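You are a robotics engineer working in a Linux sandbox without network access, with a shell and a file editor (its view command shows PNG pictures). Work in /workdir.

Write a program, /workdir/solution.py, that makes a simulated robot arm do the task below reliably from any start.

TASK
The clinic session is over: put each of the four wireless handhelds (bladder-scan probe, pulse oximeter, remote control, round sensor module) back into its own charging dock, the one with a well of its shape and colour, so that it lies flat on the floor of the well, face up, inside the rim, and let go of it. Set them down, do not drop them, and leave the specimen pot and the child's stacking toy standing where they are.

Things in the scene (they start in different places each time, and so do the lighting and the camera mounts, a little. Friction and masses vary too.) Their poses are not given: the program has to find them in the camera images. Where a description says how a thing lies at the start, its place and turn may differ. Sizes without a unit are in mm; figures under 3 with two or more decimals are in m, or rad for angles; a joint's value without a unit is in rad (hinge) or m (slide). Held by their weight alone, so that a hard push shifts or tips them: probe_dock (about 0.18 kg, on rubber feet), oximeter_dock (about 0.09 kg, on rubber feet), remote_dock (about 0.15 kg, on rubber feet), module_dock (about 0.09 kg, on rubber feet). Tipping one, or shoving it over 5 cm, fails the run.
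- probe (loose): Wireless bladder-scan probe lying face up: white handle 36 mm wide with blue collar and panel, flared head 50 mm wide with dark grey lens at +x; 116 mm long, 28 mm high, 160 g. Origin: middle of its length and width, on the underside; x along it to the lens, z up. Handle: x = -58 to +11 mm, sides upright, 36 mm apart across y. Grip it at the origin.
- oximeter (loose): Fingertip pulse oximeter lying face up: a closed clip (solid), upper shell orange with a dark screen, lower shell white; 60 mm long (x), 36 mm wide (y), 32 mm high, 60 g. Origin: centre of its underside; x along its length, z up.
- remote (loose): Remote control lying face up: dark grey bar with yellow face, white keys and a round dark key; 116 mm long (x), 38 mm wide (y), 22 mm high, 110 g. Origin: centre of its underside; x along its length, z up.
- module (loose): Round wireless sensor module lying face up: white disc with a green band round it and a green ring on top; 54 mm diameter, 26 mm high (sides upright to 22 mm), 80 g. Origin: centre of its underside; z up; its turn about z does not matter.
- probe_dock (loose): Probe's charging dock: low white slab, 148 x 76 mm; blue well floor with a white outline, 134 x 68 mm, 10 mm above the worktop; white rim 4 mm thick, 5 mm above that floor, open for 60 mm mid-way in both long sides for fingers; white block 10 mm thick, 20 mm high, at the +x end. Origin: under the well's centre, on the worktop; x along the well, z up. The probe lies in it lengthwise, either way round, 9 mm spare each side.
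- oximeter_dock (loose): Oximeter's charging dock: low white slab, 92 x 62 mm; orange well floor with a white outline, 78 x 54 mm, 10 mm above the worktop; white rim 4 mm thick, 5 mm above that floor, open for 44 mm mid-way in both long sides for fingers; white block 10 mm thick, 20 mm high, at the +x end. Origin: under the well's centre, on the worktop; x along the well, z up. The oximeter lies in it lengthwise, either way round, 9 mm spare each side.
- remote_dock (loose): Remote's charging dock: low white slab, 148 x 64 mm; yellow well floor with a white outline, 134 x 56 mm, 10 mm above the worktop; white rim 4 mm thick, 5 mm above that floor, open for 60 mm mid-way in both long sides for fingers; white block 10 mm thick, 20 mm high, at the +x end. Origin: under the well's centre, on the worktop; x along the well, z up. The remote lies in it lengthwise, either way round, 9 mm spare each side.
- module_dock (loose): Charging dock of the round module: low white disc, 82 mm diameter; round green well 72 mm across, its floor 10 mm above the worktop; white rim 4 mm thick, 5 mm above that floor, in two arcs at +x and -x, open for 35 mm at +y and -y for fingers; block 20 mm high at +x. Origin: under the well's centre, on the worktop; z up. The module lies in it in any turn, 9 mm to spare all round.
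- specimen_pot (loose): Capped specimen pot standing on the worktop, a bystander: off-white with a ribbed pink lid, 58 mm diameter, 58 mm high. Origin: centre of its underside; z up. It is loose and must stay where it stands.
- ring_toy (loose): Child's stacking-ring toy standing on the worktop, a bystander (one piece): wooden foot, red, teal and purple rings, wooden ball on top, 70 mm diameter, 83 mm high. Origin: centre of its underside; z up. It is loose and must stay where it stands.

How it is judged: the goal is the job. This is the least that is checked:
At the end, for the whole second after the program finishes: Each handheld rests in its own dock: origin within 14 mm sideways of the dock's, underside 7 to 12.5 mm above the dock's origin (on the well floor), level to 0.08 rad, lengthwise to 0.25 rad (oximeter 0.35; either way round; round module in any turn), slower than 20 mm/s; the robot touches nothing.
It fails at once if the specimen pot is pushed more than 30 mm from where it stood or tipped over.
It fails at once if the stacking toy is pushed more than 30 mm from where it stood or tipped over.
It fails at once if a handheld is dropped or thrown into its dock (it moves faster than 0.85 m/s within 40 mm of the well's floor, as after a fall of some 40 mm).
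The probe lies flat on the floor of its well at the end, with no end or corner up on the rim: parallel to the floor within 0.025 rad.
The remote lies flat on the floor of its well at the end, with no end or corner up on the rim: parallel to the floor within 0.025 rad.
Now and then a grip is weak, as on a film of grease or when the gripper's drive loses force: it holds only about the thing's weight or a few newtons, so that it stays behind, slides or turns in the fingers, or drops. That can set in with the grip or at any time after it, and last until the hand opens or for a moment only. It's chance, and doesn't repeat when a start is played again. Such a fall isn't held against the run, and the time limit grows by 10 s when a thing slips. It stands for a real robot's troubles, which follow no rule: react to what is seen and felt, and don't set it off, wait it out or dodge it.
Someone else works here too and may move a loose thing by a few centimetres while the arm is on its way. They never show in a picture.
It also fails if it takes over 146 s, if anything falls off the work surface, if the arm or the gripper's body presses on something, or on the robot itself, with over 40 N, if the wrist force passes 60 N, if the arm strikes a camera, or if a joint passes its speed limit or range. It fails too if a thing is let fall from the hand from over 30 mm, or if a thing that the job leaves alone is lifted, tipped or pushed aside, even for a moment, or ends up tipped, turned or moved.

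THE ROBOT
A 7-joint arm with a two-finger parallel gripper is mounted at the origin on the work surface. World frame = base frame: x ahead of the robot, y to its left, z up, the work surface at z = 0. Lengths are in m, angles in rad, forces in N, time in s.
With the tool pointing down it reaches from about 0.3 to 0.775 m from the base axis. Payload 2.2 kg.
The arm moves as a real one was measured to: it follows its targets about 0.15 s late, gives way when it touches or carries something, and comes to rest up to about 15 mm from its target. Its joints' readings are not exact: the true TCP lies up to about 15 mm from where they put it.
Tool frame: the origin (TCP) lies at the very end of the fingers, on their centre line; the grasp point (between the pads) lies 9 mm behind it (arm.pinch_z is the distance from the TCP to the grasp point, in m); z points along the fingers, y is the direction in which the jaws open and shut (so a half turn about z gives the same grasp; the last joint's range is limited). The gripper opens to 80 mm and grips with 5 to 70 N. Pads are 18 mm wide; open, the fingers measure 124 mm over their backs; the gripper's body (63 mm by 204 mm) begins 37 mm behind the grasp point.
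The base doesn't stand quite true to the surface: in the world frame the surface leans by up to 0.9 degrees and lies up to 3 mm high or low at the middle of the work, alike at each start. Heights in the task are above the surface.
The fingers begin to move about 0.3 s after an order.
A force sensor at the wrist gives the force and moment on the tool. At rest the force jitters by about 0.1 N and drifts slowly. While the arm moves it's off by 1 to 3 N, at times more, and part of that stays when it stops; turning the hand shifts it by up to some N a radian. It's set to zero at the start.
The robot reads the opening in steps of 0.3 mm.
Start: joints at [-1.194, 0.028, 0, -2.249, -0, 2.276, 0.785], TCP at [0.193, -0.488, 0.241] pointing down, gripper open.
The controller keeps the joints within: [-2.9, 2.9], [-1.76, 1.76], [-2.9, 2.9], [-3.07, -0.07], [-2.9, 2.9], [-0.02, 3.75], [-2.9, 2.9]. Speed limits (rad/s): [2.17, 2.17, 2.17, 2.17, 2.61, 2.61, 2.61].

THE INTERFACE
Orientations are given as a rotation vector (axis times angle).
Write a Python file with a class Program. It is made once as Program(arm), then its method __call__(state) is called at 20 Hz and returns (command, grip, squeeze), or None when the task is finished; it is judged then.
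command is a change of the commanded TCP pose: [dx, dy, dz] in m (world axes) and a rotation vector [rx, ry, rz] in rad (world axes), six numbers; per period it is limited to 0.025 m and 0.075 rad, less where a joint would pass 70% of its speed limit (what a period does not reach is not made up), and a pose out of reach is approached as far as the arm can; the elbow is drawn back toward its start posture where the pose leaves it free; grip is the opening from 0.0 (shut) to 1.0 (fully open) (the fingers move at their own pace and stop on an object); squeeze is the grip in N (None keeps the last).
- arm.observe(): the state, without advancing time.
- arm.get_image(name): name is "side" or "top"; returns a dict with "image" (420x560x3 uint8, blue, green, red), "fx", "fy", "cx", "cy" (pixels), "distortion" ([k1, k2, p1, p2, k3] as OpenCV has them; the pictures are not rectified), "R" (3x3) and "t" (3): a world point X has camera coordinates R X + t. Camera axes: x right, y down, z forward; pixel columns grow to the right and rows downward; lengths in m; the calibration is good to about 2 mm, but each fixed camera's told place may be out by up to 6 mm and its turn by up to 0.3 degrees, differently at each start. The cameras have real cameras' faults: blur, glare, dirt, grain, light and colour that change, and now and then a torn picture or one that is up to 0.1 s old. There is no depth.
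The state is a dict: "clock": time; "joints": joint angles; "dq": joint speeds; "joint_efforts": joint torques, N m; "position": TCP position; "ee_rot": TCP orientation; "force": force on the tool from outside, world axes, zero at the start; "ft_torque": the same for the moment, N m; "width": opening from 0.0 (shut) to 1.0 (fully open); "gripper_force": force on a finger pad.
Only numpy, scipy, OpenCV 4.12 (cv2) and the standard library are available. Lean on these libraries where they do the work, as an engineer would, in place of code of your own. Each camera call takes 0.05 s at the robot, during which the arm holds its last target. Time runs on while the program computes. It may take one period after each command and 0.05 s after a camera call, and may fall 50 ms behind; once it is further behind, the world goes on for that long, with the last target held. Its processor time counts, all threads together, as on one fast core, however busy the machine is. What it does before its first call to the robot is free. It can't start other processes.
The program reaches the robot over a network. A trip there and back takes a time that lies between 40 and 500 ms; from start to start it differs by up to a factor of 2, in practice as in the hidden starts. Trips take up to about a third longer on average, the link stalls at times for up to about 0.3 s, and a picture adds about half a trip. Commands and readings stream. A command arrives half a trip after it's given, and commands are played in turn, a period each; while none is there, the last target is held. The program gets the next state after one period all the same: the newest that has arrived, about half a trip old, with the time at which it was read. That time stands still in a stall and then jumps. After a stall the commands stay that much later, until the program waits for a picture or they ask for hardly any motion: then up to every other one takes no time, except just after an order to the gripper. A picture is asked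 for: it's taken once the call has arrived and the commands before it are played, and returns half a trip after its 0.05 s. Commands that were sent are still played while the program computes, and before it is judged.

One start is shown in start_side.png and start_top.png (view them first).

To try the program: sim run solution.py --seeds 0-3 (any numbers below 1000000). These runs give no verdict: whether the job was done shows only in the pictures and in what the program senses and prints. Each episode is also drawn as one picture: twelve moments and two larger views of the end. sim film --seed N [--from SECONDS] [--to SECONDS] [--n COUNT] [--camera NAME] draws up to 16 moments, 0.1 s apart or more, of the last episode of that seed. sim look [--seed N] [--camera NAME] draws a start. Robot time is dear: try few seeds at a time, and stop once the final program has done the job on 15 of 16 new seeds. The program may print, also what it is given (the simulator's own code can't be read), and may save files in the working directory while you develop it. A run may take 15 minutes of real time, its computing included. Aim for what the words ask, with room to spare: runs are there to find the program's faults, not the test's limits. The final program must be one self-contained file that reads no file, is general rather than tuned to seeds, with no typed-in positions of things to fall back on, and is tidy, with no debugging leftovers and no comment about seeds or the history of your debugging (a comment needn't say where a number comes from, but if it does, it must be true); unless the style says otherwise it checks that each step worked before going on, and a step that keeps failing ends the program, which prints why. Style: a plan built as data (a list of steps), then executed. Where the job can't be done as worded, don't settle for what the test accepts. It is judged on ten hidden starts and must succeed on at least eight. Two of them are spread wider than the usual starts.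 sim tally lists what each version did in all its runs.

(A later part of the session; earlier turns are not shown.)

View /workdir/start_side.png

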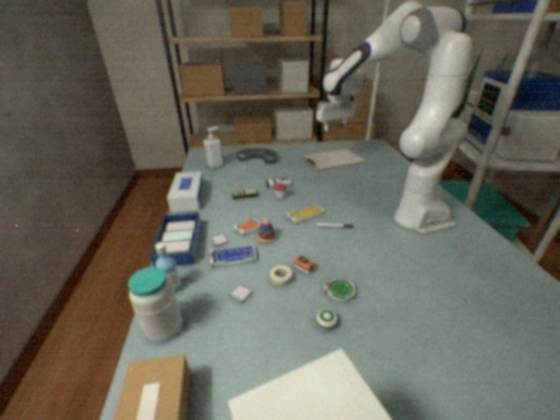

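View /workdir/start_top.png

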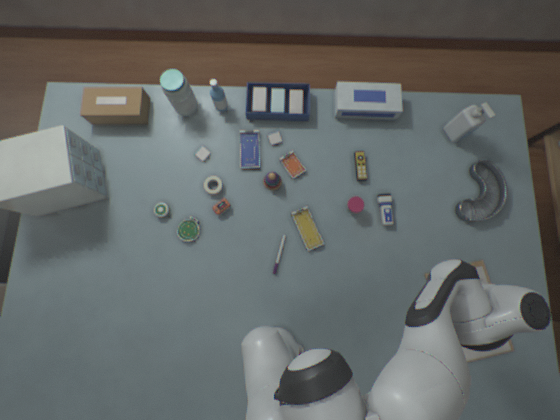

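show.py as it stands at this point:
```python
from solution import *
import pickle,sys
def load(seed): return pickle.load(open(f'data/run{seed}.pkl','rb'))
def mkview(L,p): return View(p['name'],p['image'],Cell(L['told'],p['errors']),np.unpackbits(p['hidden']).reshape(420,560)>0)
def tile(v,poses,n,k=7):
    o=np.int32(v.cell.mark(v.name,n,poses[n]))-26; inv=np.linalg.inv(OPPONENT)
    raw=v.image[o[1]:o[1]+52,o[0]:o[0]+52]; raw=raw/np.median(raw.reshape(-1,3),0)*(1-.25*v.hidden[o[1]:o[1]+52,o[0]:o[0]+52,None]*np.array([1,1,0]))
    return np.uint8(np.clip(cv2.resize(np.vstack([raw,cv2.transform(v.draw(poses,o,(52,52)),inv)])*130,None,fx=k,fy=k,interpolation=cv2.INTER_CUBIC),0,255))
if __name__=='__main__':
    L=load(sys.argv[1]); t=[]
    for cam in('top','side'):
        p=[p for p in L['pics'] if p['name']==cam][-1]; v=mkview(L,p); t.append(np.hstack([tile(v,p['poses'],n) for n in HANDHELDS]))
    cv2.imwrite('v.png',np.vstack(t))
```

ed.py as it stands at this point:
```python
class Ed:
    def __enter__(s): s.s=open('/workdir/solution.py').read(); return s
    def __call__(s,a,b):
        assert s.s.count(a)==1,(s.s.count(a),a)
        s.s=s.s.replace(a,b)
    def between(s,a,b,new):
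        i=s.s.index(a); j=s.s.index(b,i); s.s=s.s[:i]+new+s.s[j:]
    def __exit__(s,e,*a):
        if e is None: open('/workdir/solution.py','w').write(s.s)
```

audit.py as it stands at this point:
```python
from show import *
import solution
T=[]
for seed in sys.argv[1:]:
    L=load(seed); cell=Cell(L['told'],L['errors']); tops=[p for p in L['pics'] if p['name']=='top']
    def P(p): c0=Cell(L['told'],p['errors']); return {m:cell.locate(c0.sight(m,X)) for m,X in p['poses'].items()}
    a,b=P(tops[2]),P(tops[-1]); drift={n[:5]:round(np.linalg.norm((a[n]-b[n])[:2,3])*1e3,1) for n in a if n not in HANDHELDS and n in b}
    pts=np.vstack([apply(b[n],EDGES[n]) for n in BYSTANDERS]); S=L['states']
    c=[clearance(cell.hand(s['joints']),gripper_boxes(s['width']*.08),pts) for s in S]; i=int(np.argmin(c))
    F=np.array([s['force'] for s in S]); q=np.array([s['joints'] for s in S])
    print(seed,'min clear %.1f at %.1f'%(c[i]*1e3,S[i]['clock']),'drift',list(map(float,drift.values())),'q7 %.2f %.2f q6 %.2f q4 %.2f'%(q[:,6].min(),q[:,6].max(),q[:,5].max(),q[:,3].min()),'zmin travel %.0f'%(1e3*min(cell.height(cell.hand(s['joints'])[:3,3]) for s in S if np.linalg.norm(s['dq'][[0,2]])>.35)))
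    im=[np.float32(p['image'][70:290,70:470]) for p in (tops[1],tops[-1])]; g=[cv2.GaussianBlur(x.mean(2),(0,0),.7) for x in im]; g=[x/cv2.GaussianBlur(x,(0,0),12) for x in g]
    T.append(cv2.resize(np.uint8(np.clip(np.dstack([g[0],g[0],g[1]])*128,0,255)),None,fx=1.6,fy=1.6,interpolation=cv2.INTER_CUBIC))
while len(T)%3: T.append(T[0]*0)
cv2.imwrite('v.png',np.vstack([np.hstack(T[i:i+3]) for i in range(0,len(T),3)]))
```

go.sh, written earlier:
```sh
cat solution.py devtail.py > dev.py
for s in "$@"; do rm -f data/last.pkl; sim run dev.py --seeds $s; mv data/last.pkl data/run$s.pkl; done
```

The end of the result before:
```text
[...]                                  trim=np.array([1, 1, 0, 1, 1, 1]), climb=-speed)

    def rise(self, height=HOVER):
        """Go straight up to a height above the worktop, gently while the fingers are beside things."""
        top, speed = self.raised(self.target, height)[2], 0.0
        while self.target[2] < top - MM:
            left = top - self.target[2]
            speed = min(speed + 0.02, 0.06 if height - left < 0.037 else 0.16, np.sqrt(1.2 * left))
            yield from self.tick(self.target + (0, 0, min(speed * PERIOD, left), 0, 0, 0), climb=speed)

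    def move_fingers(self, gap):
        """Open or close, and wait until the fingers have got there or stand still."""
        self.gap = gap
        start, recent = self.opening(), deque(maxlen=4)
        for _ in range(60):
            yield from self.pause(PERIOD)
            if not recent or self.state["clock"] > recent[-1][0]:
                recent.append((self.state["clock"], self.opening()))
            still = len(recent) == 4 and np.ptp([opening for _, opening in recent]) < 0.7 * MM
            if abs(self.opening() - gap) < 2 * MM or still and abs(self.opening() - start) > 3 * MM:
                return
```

```bash
cd /workdir && sed -n 325,422p solution.py; echo -------; sed -n 1015,1040p solution.py; cat go.sh fp.py devtail.py; awk 'length>110{print FILENAME": "FNR}' solution.py
```

```text


def fill_hull(canvas, pixels, colour):
    cv2.fillConvexPoly(canvas, cv2.convexHull(np.int32(pixels * 16)), colour, cv2.LINE_8, 4)


def paint(canvas, name, pixels, towards=(0, 0, 0), wall_light=1.0):
    """Draw a thing from the pixels of its POINTS, low parts before high and far before near."""
    parts = SHAPES[name]
    pieces = np.split(pixels, np.cumsum([len(part.points) for part in parts[:-1]]))
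    order = np.lexsort(([-np.inf if p.flat else p.centre @ towards for p in parts],
                        [p.z0 for p in parts]))
    for i in order:
        if not parts[i].flat:
            fill_hull(canvas, pieces[i], [wall_light * c for c in parts[i].side])
        fill_hull(canvas, pieces[i][len(pieces[i]) // 2:], parts[i].top)


def to_features(picture, blur):
    """Two colour channels that shadows hardly change, and brightness."""
    features = cv2.GaussianBlur(cv2.transform(picture, OPPONENT), (0, 0), blur)
    features[..., :2] /= 0.1 + 2 * features[..., 2:]
    return features


def develop(canvas, blur):
    """The features of a finely drawn canvas, as a camera would see it."""
    small = cv2.resize(canvas, None, fx=1 / FINE, fy=1 / FINE, interpolation=cv2.INTER_AREA)
    return to_features(np.float32(small) / 100, blur)


def build_templates(name):
    """The thing from straight above at the map's scale, as (yaw, template) for many turns."""
    size = 2 * int(np.linalg.norm(POINTS[name][:, :2], axis=1).max() / MAP_STEP) + 7
    turns = 1 if name in ROUND else 24
    templates = []
    for yaw in np.arange(turns) * 2 * np.pi / turns:
        canvas = np.full((size * FINE, size * FINE, 3), 100, np.uint8)
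        flat = apply(frame(yaw=yaw), POINTS[name])[:, :2]
        paint(canvas, name, (flat / MAP_STEP + size / 2) * FINE - 0.5)
        templates.append((yaw, develop(canvas, 0.95)))
    return templates


TEMPLATES = {name: build_templates(name) for name in SHAPES}


def arm_mask(cell, camera_name, joints, boxes, shape=(420, 560)):
    """Pixels that the arm, and boxes fixed in the hand, may hide."""
    camera, links = cell.cameras[camera_name], cell.links(joints)
    mask = np.zeros(shape, np.uint8)
    for link, a, b, radius in CAPSULES:
        ends = apply(links[link], np.array([a, b], float))
        depths = ends @ camera.R[2] + camera.t[2]
        balls = [end + disc(radius) @ camera.R[:2] for end in ends]
        if depths.min() > 0.1:
            fill_hull(mask, camera.project(np.vstack(balls)), 1)
    for box in boxes:
        fill_hull(mask, camera.project(apply(links[-1] @ LAST_LINK_TO_HAND, corners(box))), 1)
    return cv2.dilate(mask, np.ones((5, 5), np.uint8)) > 0


def silhouette(camera, name, T, shape=(420, 560)):
    mask = np.zeros(shape, np.uint8)
    fill_hull(mask, camera.project(apply(T, POINTS[name])), 1)
    return mask > 0


class View:
    """One picture, with what is needed to find things in it."""

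    def __init__(self, name, image, cell, hidden):
        self.name, self.cell, self.camera, self.hidden = name, cell, cell.cameras[name], hidden
        self.image = np.float32(image)
        work = (abs(MAP_RADIUS - 0.55) < 0.2) & (abs(MAP_BEARING) < 0.8)
        grid = np.c_[MAP_X[work], MAP_Y[work], np.zeros(work.sum())][::11]
        u, v = np.clip(np.int32(self.camera.project(grid)), 0, np.array(hidden.shape[::-1]) - 1).T
        worktop = np.median(self.image[v, u][~hidden[v, u]], axis=0)
        self.features = to_features(self.image / np.maximum(worktop, 1), 0.8)

    def visible(self, name, T):
        """The share of a thing that the arm does not hide."""
        area = silhouette(self.camera, name, T, self.hidden.shape)
        return (area & ~self.hidden).sum() / max(area.sum(), 1)

    def draw(self, poses, origin, size):
        def distance(name):
            on_dock = self.cell.height(poses[name][:3, 3]) > FLOOR / 2
            return np.linalg.norm(poses[name][:3, 3] - self.camera.place) - 0.07 * on_dock

        canvas = np.full((size[1] * FINE, size[0] * FINE, 3), 100, np.uint8)
        for name in sorted(poses, key=distance, reverse=True):
            T = poses[name]
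            pixels = self.camera.project(apply(T, POINTS[name]))
            towards = (self.camera.place - T[:3, 3]) @ T[:3, :3] * (1, 1, 0)
            paint(canvas, name, (pixels - origin + 0.5) * FINE - 0.5, towards, WALL_LIGHT[self.name])
        return develop(canvas, BLUR[self.name])

-------
                     for points in scene.obstacles(name, down))
        feel = base < FLOOR / 2 and tall > (12 if self.touched else 5) * MM and low > 2 * MM
        if (yield from self.lower(down[2, 3], 25 * MM) if feel else self.lower(pose[2], 0)):
            joints = self.state["joints"]
            if feel and self.tip_height(scene.cell, self.hand()) < (5 if self.touched else 12) * MM:
                scene.calibration.add(lambda c: self.tip_height(c, c.hand(joints)), 0.7 * MM)
                self.touched = True
            else:
                above = 2.5 * MM    # a finger stands on something low, such as a dock: grip there
            yield from self.step_up(self.hand()[2, 3] + above)
        elif feel:
            raise StepFailed("did not feel the worktop")
        yield from self.align(resting)
        if self.tip_height(scene.cell, self.hand()) > base + POINTS[name][:, 2].max() - 4 * MM:
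            raise StepFailed("the fingers met something on the way down")
        yield from self.move_fingers(0.0)
        width = self.opening()
        if abs(width - HANDHELDS[name].width) > 3.5 * MM:
            yield from self.move_fingers(self.choice.gap)
            raise StepFailed(f"the fingers closed to {width / MM:.0f} mm")
        scene.hold, self.gripped = Hold(scene.sightings.pop(name), self.state["joints"]), width
        yield from self.rise(CARRY)

    def carry(self, name):
        def choose():
            dock = self.scene.pose(dock_of(name))
cat solution.py devtail.py > dev.py
for s in "$@"; do rm -f data/last.pkl; sim run dev.py --seeds $s; mv data/last.pkl data/run$s.pkl; done
from show import *
q0=np.array([-1.194,0.031,0,-2.248,0,2.276,.785]); S=pickle.load(open('data/scenes.pkl','rb')); R={n:[] for n in SHAPES}
for i in range(12):
    ims=pickle.load(open(f'data/s{i}.pkl','rb'))
    for n in SHAPES:
        sc=Scene({'top':ims[0],'side':ims[1]}); h=arm_mask(sc.cell,'top',q0,gripper_boxes(.08))|(cv2.dilate(np.uint8(silhouette(sc.cell.cameras['top'],n,S[i][n])),np.ones((9,9)))>0)
        names=list(SHAPES)
        for m in names[names.index(n)+1:]: sc.sightings[m]=sc.cell.sight(m,S[i][m])
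        f=sc.search(View('top',ims[0]['image'],sc.cell,h),n,None); R[n].append(round(float(f.score),2) if f.seen>.6 else 0)
for n in R: print(n,R[n])

import pickle as _pk, time as _tm, os as _os, traceback as _tb
_P=Program; _LOG=dict(states=[],pics=[],obs=[],ev=[])
_add=Calibration.add; _upd=Scene.update; _unm=Scene.unmoved
def _say(*a): print('%6.1f'%_me.state['clock'],*a)
def add(s,m,sg):
    b=np.atleast_1d(m(s.cell)); n=len(s.misfits); _add(s,m,sg); k=m.__name__
    if k=='<lambda>': k={.4:'cap',.6:'side'}.get(sg,'touch')
    cl={v:c.cell_contents for v,c in zip(m.__code__.co_freevars,m.__closure__ or ()) if v!='self'}
    _LOG['obs'].append((k,sg,s.misfits[n:],s.slopes[n:],cl,_me.state['clock']))
    if k in('miss','gap_below','touch'): _say('   ',k,(b*1e3).round(1),'->',(np.atleast_1d(m(s.cell))*1e3).round(1))
Calibration.add=add
def upd(s,v):
    old=s.poses(); osc=dict(s.scores); t=_tm.process_time(); st,ch=_upd(s,v)
    if old and ch: _say('    changed',[(n,(((s.pose(n)-old[n])[:2,3]*1e3).round().tolist() if n in old else 'new'),round(float(s.scores.get(n,0)),2),'LOST'*bool(s.scores.get(n)==osc.get(n))) for n in ch],'cpu %.2f'%(_tm.process_time()-t))
    return st,ch
Scene.update=upd
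def unm(s,v,n):
    r=_unm(s,v,n)
    if not r:
        f=v.fit(n,s.pose(n),s.poses()); _say('    side doubts',n,round(f.score,2),round(f.seen,2),(s.side_offset(n,v.cell.mark('side',n,f.pose))-s.side_offsets.get(n,0)).round(1))
    return r
Scene.unmoved=unm
class Program(_P):
    def __init__(s,arm):
        global _me; _me=s; super().__init__(arm)
    def view(s,c):
        v=super().view(c); _LOG['pics'].append(dict(name=c,image=np.uint8(v.image),hidden=np.packbits(v.hidden),st=s.state,poses=s.scene.poses(),errors=s.scene.calibration.errors,hold=s.scene.hold and (tuple(s.scene.hold[0]),s.scene.hold[1]))); return v
    def lower(s,level,*a,**k):
        r=yield from super().lower(level,*a,**k); _say('    lower',r,'dz %.1f'%((s.hand()[2,3]-level)*1e3),'err',(s.error()*1e3).round()[[0,1,3,4,5]]); return r
    def docked(s,n,**k):
        a,b=s.scene.pose(n),s.scene.pose(dock_of(n)); c=coordinates(np.linalg.inv(b)@a)
        _say('    docked',n,'room %.1f'%(s.scene.room(n)*1e3),(c[:2]*1e3).round(1),round(wrap(c[3],np.pi),3),round(s.scene.scores[n],2),round(s.scene.scores[dock_of(n)],2)); return super().docked(n,**k)
    def grasp(s,n):
        g=coordinates(np.linalg.inv(s.scene.pose(n))@frame(*s.choice.pose)); _say('grasp',n,s.choice.pose[:2].round(2),(g[:3]*1e3).round(),g[4].round(2),'margin',round(min(s.choice.margin,.2)*1e3)); yield from super().grasp(n)
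    def set_down(s,n):
        _say('set_down',n,s.choice.pose[[0,1,4,5]].round(2),'margin',round(min(s.choice.margin,.2)*1e3)); yield from super().set_down(n)
    def __call__(s,st):
        try: r=super().__call__(st)
        except Exception: print(_tb.format_exc()); r=None
        _LOG['states'].append(dict(st,target=s.target,gap=s.gap,cmd=r and r[0]))
        if r is None or st['clock']>143:
            _LOG['told']={k:{a:b for a,b in v.items() if a!='image'} for k,v in s.scene.calibration.told.items()}; _LOG['errors']=s.scene.calibration.errors
            _LOG['obs']=[o[:4]+({k:(tuple(v) if isinstance(v,Sighting) else (tuple(v[0]),v[1]) if isinstance(v,Hold) else v) for k,v in o[4].items() if not isinstance(v,Scene)},o[5]) for o in _LOG['obs']]
            _pk.dump(_LOG,open('data/last.pkl','wb')); print('cal',s.scene.calibration.errors.round(1).tolist())
        return r if st['clock']<=143 else None
solution.py: 502
```

```bash
cd /workdir && cat > tr.py <<'E'
from show import *
import sys
for s in sys.argv[1:]:
    L=pickle.load(open(f'data/run{s}.pkl','rb')); S=L['states']
    g=np.array([x['gap'] for x in S]); w=np.array([x['width'] for x in S])
    for i in range(1,len(S)):
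        if g[i-1]==0 and g[i]>0:
            j=i
            while S[j]['target'][2]<=S[i]['target'][2]+1e-5: j+=1
            p0=np.array(S[j]['position']); u=p0[:2]/np.linalg.norm(p0[:2]); f0=S[j+30]['force'][2]
            print(s,'t %.1f r %.2f'%(S[j]['clock'],np.linalg.norm(p0[:2])),'dz open %.1f'%((p0[2]-S[i]['position'][2])*1e3),'F %.1f %.1f'%(S[i]['force'][2]-f0,S[j]['force'][2]-f0),' '.join('(%.1f,%.1f)'%((np.array(S[k]['position'])-p0)[:2]@u*1e3,(S[k]['position'][2]-p0[2])*1e3) for k in range(j+4,j+26,2)))
E
python3 tr.py 20 21 22 23
```

```text
20 t 24.3 r 0.68 dz open 0.3 F 3.4 -1.1 (0.0,-0.0) (0.0,-0.0) (0.0,-0.0) (-0.4,-0.3) (-3.0,-1.3) (-4.4,1.5) (-3.5,8.1) (-2.1,17.5) (-2.1,24.5) (-2.3,28.3) (-2.2,45.8)
20 t 44.7 r 0.60 dz open 0.2 F 4.7 -0.9 (0.0,0.0) (-0.0,-0.0) (-1.3,-1.0) (-5.1,-2.6) (-4.8,1.5) (-2.7,9.4) (-1.8,18.1) (-2.5,25.9) (-3.0,35.3) (-2.9,49.1) (-2.5,67.4)
20 t 63.8 r 0.45 dz open -0.9 F 5.7 -1.9 (0.2,-0.1) (0.2,-0.1) (0.2,-0.1) (-2.8,-1.4) (-4.3,-1.5) (-2.6,2.5) (-0.1,9.6) (0.2,10.8) (0.3,23.5) (-0.5,32.3) (-1.1,45.3)
20 t 83.1 r 0.69 dz open -2.1 F 3.7 -0.9 (0.1,0.0) (0.1,0.0) (-2.2,-2.3) (-4.1,-2.6) (-4.2,0.7) (-4.2,0.7) (-1.5,14.4) (-1.7,22.2) (-3.4,26.7) (-4.2,29.9) (-2.4,41.5)
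21 t 23.5 r 0.45 dz open -0.9 F 5.4 -1.3 (0.3,-0.1) (0.3,-0.1) (-1.2,-0.8) (-3.8,-1.7) (-3.5,0.0) (-1.1,5.5) (0.5,12.8) (0.5,17.0) (-0.2,23.7) (-0.5,32.6) (0.1,51.1)
21 t 45.1 r 0.60 dz open 0.1 F 5.4 -1.5 (-0.0,-0.0) (-0.0,-0.0) (-0.3,-0.2) (-3.0,-1.1) (-5.3,0.4) (-4.6,6.0) (-2.7,16.5) (-2.4,23.0) (-2.7,30.8) (-3.2,44.0) (-3.1,61.1)
21 t 65.4 r 0.43 dz open -0.5 F 5.1 -1.2 (0.1,-0.1) (0.1,-0.1) (-0.1,-0.2) (-4.0,-1.6) (-4.2,-0.3) (-1.8,4.8) (0.3,11.2) (0.7,17.5) (-0.4,26.9) (-0.8,37.5) (-0.2,57.1)
21 t 85.3 r 0.64 dz open 0.1 F 3.4 -1.5 (-0.0,-0.0) (-0.0,-0.0) (-0.0,-0.0) (-0.9,-0.7) (-4.9,-0.5) (-3.4,6.3) (-2.6,9.8) (-1.6,17.0) (-1.9,29.2) (-2.3,42.3) (-2.3,54.9)
22 t 22.0 r 0.71 dz open 0.3 F 3.7 -0.1 (-0.0,-0.0) (-0.0,-0.0) (-0.7,-0.5) (-1.8,0.2) (-1.2,4.9) (0.4,14.0) (1.0,20.6) (1.0,21.2) (0.9,37.6) (0.7,52.1) (-1.6,63.4)
22 t 43.5 r 0.59 dz open 0.6 F 6.1 -1.3 (0.0,-0.0) (0.0,-0.0) (-0.1,-0.1) (-1.4,-0.9) (-6.0,-0.6) (-5.1,5.2) (-3.1,14.6) (-2.7,21.8) (-2.8,26.1) (-3.5,36.0) (-3.5,58.3)
22 t 61.8 r 0.69 dz open 0.2 F 2.2 -1.6 (0.0,-0.0) (-0.0,-0.0) (-0.7,-0.9) (-1.0,-0.6) (0.7,4.2) (2.1,9.9) (2.8,15.4) (3.1,22.6) (3.2,29.8) (2.8,45.1) (2.5,59.2)
22 t 76.8 r 0.56 dz open 1.2 F -0.1 -0.4 (-1.0,23.6) (-0.4,39.8) (0.0,53.4) (-1.4,56.5) (-8.9,51.4) (-18.4,47.4) (-28.8,46.2) (-44.4,47.8) (-60.7,49.8) (-73.3,50.5) (-82.6,51.3)
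22 t 98.8 r 0.69 dz open 0.7 F 3.8 -0.5 (0.0,0.0) (-0.0,-0.0) (-0.0,-0.0) (-0.0,-0.0) (-0.8,-0.9) (-1.1,-1.0) (0.5,4.1) (2.4,12.1) (2.8,20.8) (2.9,30.2) (2.8,46.0)
23 t 22.6 r 0.65 dz open -0.3 F 2.8 -1.2 (-0.0,-0.0) (-0.0,-0.0) (-0.6,-0.5) (-1.9,-1.8) (-4.6,-0.7) (-3.3,5.0) (-1.6,14.6) (-1.7,22.0) (-1.9,33.4) (-2.1,45.8) (-2.1,62.2)
23 t 42.4 r 0.70 dz open 0.8 F 5.9 1.2 (0.1,0.0) (0.1,0.0) (-0.6,-0.4) (-1.6,0.0) (-4.2,0.8) (-5.9,4.2) (-4.5,12.6) (-3.6,21.1) (-3.7,29.5) (-3.6,39.5) (-3.7,55.7)
23 t 65.3 r 0.62 dz open 0.2 F 2.9 -1.3 (0.0,-0.0) (0.0,-0.0) (-0.0,-0.0) (-1.5,-1.2) (-1.5,-0.4) (0.5,4.7) (2.1,10.6) (2.9,18.0) (2.8,24.7) (2.2,39.3) (2.2,56.1)
23 t 85.7 r 0.53 dz open -0.1 F 3.2 -1.1 (0.0,-0.0) (0.0,-0.0) (-0.6,-0.4) (-2.5,-1.5) (-3.4,-0.7) (-0.7,6.3) (0.5,11.0) (1.2,18.2) (0.7,26.5) (0.2,37.2) (0.3,51.6)
```

```bash
cd /workdir && cp solution.py sol_prev.py && python3 - <<'E'
from ed import Ed
with Ed() as r:
    r('''        yield from self.move_fingers(gap)
        self.squeeze = SQUEEZE
''','''        yield from self.move_fingers(gap)
        self.squeeze = SQUEEZE
        # A fingertip may rest on a rim: take the load off it, or it drags the dock along.
        yield from self.tick(self.target + (0, 0, 4 * MM, 0, 0, 0))
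        yield from self.pause(0.1)
''')
    r('''            command[:2] += lead - self.lead
            self.lead = lead
''','''            change = lead - self.lead
            change /= max(1, np.linalg.norm(change) / (2.5 * MM))
            command[:2] += change
            self.lead += change
''')
    r('(0.35, 0.35, 0.1), 2.5)','(0.2, 0.2, 0.1), 2.5)')
    r('"module": Handheld(54 * MM, (7, 10), (0,))','"module": Handheld(54 * MM, (8, 11), (0,))')
    r('''        flat = self.flatten(np.where((self.hidden | explained)[..., None], worktop, self.features), MARK[name])
''','''        unexplained = np.where((self.hidden | explained)[..., None], worktop, self.features)
        flat = self.flatten(unexplained, MARK[name])
''')
E
python3 fp.py; bash go.sh 23 | grep -E "seed.*:|peaks|fail|Gaps|doubts|LOST|Trace|Giving|all four|changed"; python3 tr.py 23; python3 audit.py 23
```

```text
probe [0.14, 0.16, 0.11, 0.16, 0.11, -0.88, 0.18, 0.23, 0.22, -0.7, 0.22, 0.22]
oximeter [0.28, 0.42, 0.4, 0.42, 0.45, 0.14, 0.38, 0.45, 0.07, 0.39, 0.42, 0.07]
remote [0.39, 0.38, 0.38, 0.39, 0.41, 0.39, 0.39, 0.41, 0.36, 0.37, 0.4, 0.38]
module [-0.86, 0.07, -0.19, -2.23, -1.53, -1.96, 0.08, -1.25, 0.06, 0.07, -1.16, 0.08]
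probe_dock [0.04, 0.05, 0.02, 0.04, 0.21, 0.06, -0.01, 0.09, -0.72, -0.05, 0.03, 0.2]
oximeter_dock [0.6, 0.58, 0.6, 0.6, 0.59, 0.57, 0.6, 0.61, 0.59, 0.55, 0.61, 0.59]
remote_dock [0.51, 0.48, 0.45, 0.43, 0.48, 0.42, 0.42, 0.39, 0.47, 0.42, 0.44, 0.52]
module_dock [-0.15, 0.14, -0.06, 0.2, 0.08, 0.07, 0.03, 0.06, 0.15, 0.17, -0.01, -0.05]
pot [0.49, 0.48, 0.41, 0.45, 0.46, 0.57, 0.41, 0.52, 0.45, 0.42, 0.5, 0.47]
toy [0.14, 0.11, 0.09, 0.14, 0.04, 0.05, 0.13, 0.12, 0.08, 0.1, 0.13, 0.08]
seed 23: ran (91.44 s, 4.48 s of it while the program computed)
  peaks (forces smoothed over 0.04 s; joint_speed as a share of its limit): {'wrist_N': 15.17, 'joint_speed': 0.55}; upsets: ['probe was moved 27 mm at 44.6 s']
      26.0     changed [('oximeter', [1.0, 3.0], 0.67, '')] cpu 0.12
      45.9     changed [('probe', [21.0, 17.0], 0.75, ''), ('module', [1.0, 1.0], 0.45, '')] cpu 0.33
      65.5     changed [('probe', [-1.0, 1.0], 0.74, '')] cpu 0.60
      88.0     changed [('remote', [-0.0, -1.0], 0.51, '')] cpu 0.13
    Gaps to the rims: probe 8.2 mm, oximeter 6.9 mm, remote 6.9 mm, module 7.9 mm
    89.8 s: all four handhelds are in their docks.
seed 23 drawn, picture: /workdir/pics/film_41_23.png
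23 t 22.5 r 0.65 dz open -0.4 F 3.0 -1.0 (-0.0,-0.0) (-0.0,-0.0) (0.0,-0.0) (0.2,0.0) (0.3,0.1) (-0.5,1.4) (-2.6,7.0) (-3.0,14.4) (-3.0,25.6) (-2.7,36.8) (-2.6,51.7)
23 t 42.5 r 0.70 dz open -1.7 F 3.0 -1.6 (0.1,0.0) (0.1,0.0) (0.3,0.1) (0.5,0.2) (0.6,0.4) (-0.2,1.7) (-2.1,9.5) (-2.2,17.9) (-2.5,25.6) (-2.3,37.7) (-1.7,52.1)
23 t 62.1 r 0.62 dz open -0.4 F 8.2 0.6 (0.0,-0.0) (-0.0,-0.0) (0.0,-0.0) (0.3,0.1) (0.3,0.2) (-0.8,1.1) (-2.1,3.1) (-3.0,13.5) (-2.7,21.5) (-2.8,28.9) (-2.8,39.4)
23 t 84.6 r 0.53 dz open -0.0 F 4.6 -0.1 (-0.0,-0.0) (-0.0,-0.0) (0.0,-0.0) (0.0,0.0) (0.1,0.1) (-0.4,1.1) (-2.2,6.5) (-1.8,13.9) (-1.3,21.1) (-1.8,31.0) (-2.3,44.0)
23 min clear 17.3 at 53.7 drift [0.1, 0.2, 0.7, 0.1, 0.8, 0.3] q7 -1.29 0.79 q6 3.00 q4 -2.65 zmin travel 114
```

```bash
cd /workdir && md5sum solution.py && sim run solution.py --seeds 100-103
```

```text
4ae3df8e5c6407eac78cb1e5db1d9b80  solution.py
seed 100: ran (89.27 s, 2.99 s of it while the program computed)
  peaks (forces smoothed over 0.04 s; joint_speed as a share of its limit): {'wrist_N': 8.31, 'joint_speed': 0.61}
  printed:
    Gaps to the rims: probe 7.1 mm, oximeter 7.2 mm, remote 7.3 mm, module 8.5 mm
    87.7 s: all four handhelds are in their docks.
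seed 101: ran (88.85 s, 3.35 s of it while the program computed)
  peaks (forces smoothed over 0.04 s; joint_speed as a share of its limit): {'wrist_N': 11.4, 'joint_speed': 0.63}
  printed:
    Gaps to the rims: probe 7.8 mm, oximeter 7.3 mm, remote 5.7 mm, module 8.6 mm
    87.4 s: all four handhelds are in their docks.
seed 102: ran (114.91 s, 4.25 s of it while the program computed)
  peaks (forces smoothed over 0.04 s; joint_speed as a share of its limit): {'wrist_N': 11.75, 'joint_speed': 0.58}; upsets: ['probe was moved 26 mm at 5.9 s']
  printed:
    85.3 s: carry oximeter failed: it slipped out of the fingers
    Gaps to the rims: probe 5.2 mm, oximeter 5.6 mm, remote 6.6 mm, module 7.0 mm
    113.4 s: all four handhelds are in their docks.
seed 103: ran (122.33 s, 4.88 s of it while the program computed)
  peaks (forces smoothed over 0.04 s; joint_speed as a share of its limit): {'wrist_N': 11.53, 'joint_speed': 0.63}; upsets: ['probe was moved 18 mm at 5.6 s']
  printed:
    89.6 s: carry probe failed: it slipped out of the fingers
    Gaps to the rims: probe 7.2 mm, oximeter 6.6 mm, remote 8.3 mm, module 6.1 mm
    120.9 s: all four handhelds are in their docks.
seed 100 drawn, picture: /workdir/pics/film_45_100.png
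seed 101 drawn, picture: /workdir/pics/film_45_101.png
seed 102 drawn, picture: /workdir/pics/film_45_102.png
seed 103 drawn, picture: /workdir/pics/film_45_103.png
4 run
```

View /workdir/pics/film_45_102.png

View /workdir/pics/film_45_103.png

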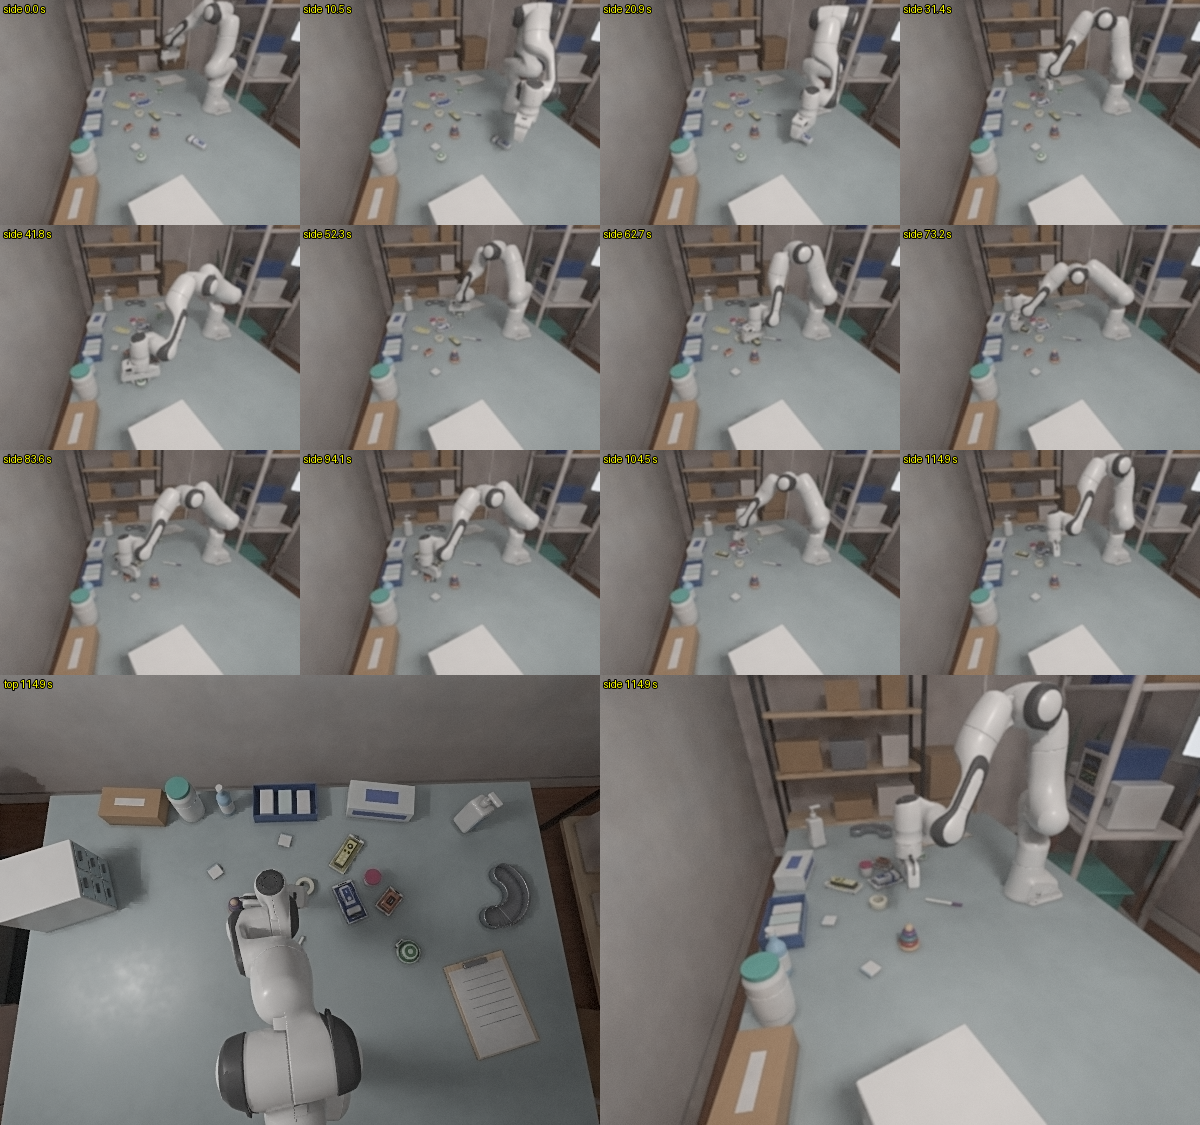

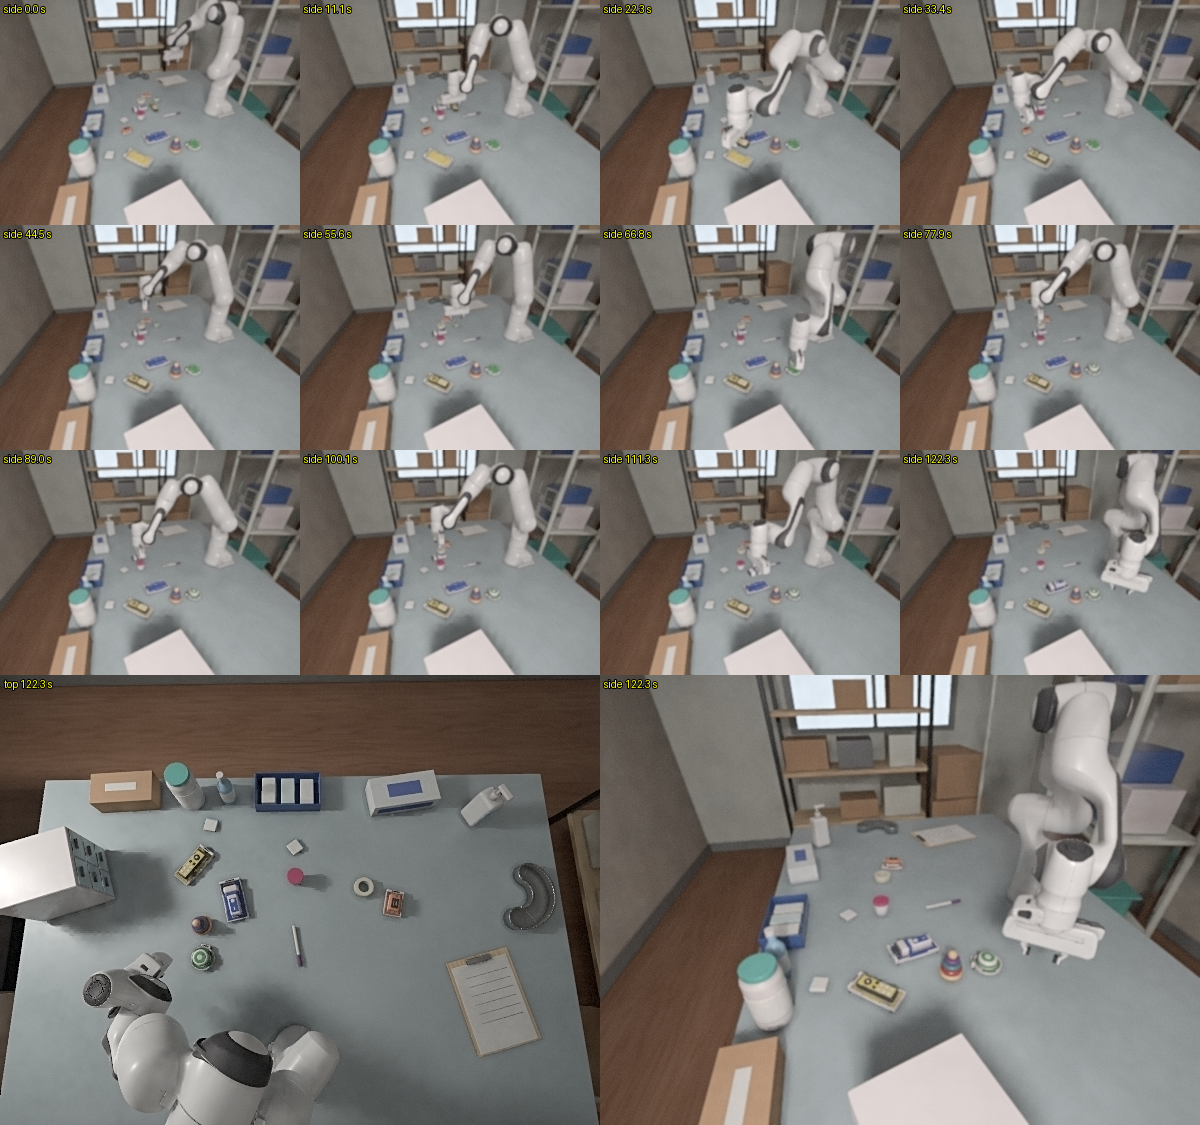

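```bash
cd /workdir && sim run solution.py --seeds 104-107; sim look --seed 100 --camera top
```

```text
seed 104: ran (99.32 s, 3.12 s of it while the program computed)
  peaks (forces smoothed over 0.04 s; joint_speed as a share of its limit): {'wrist_N': 9.75, 'joint_speed': 0.56}
  printed:
    Gaps to the rims: probe 7.1 mm, oximeter 7.0 mm, remote 6.8 mm, module 7.3 mm
    97.9 s: all four handhelds are in their docks.
seed 105: ran (110.5 s, 4.67 s of it while the program computed)
  peaks (forces smoothed over 0.04 s; joint_speed as a share of its limit): {'wrist_N': 12.48, 'joint_speed': 0.71}; upsets: ['probe was moved 29 mm at 5.0 s']
  printed:
    Gaps to the rims: probe 6.4 mm, oximeter 6.9 mm, remote 6.2 mm, module 7.6 mm
    109.0 s: all four handhelds are in their docks.
seed 106: ran (89.24 s, 3.32 s of it while the program computed)
  peaks (forces smoothed over 0.04 s; joint_speed as a share of its limit): {'wrist_N': 12.16, 'joint_speed': 0.57}
  printed:
    Gaps to the rims: probe 8.0 mm, oximeter 7.6 mm, remote 6.0 mm, module 8.3 mm
    87.7 s: all four handhelds are in their docks.
seed 107: ran (92.51 s, 4.83 s of it while the program computed)
  peaks (forces smoothed over 0.04 s; joint_speed as a share of its limit): {'wrist_N': 12.15, 'joint_speed': 0.59}
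  printed:
    Gaps to the rims: probe 6.9 mm, oximeter 7.3 mm, remote 7.7 mm, module 7.4 mm
    90.9 s: all four handhelds are in their docks.
seed 104 drawn, picture: /workdir/pics/film_49_104.png
seed 105 drawn, picture: /workdir/pics/film_49_105.png
seed 106 drawn, picture: /workdir/pics/film_49_106.png
seed 107 drawn, picture: /workdir/pics/film_49_107.png
4 run
picture: /workdir/pics/look_1.png
```

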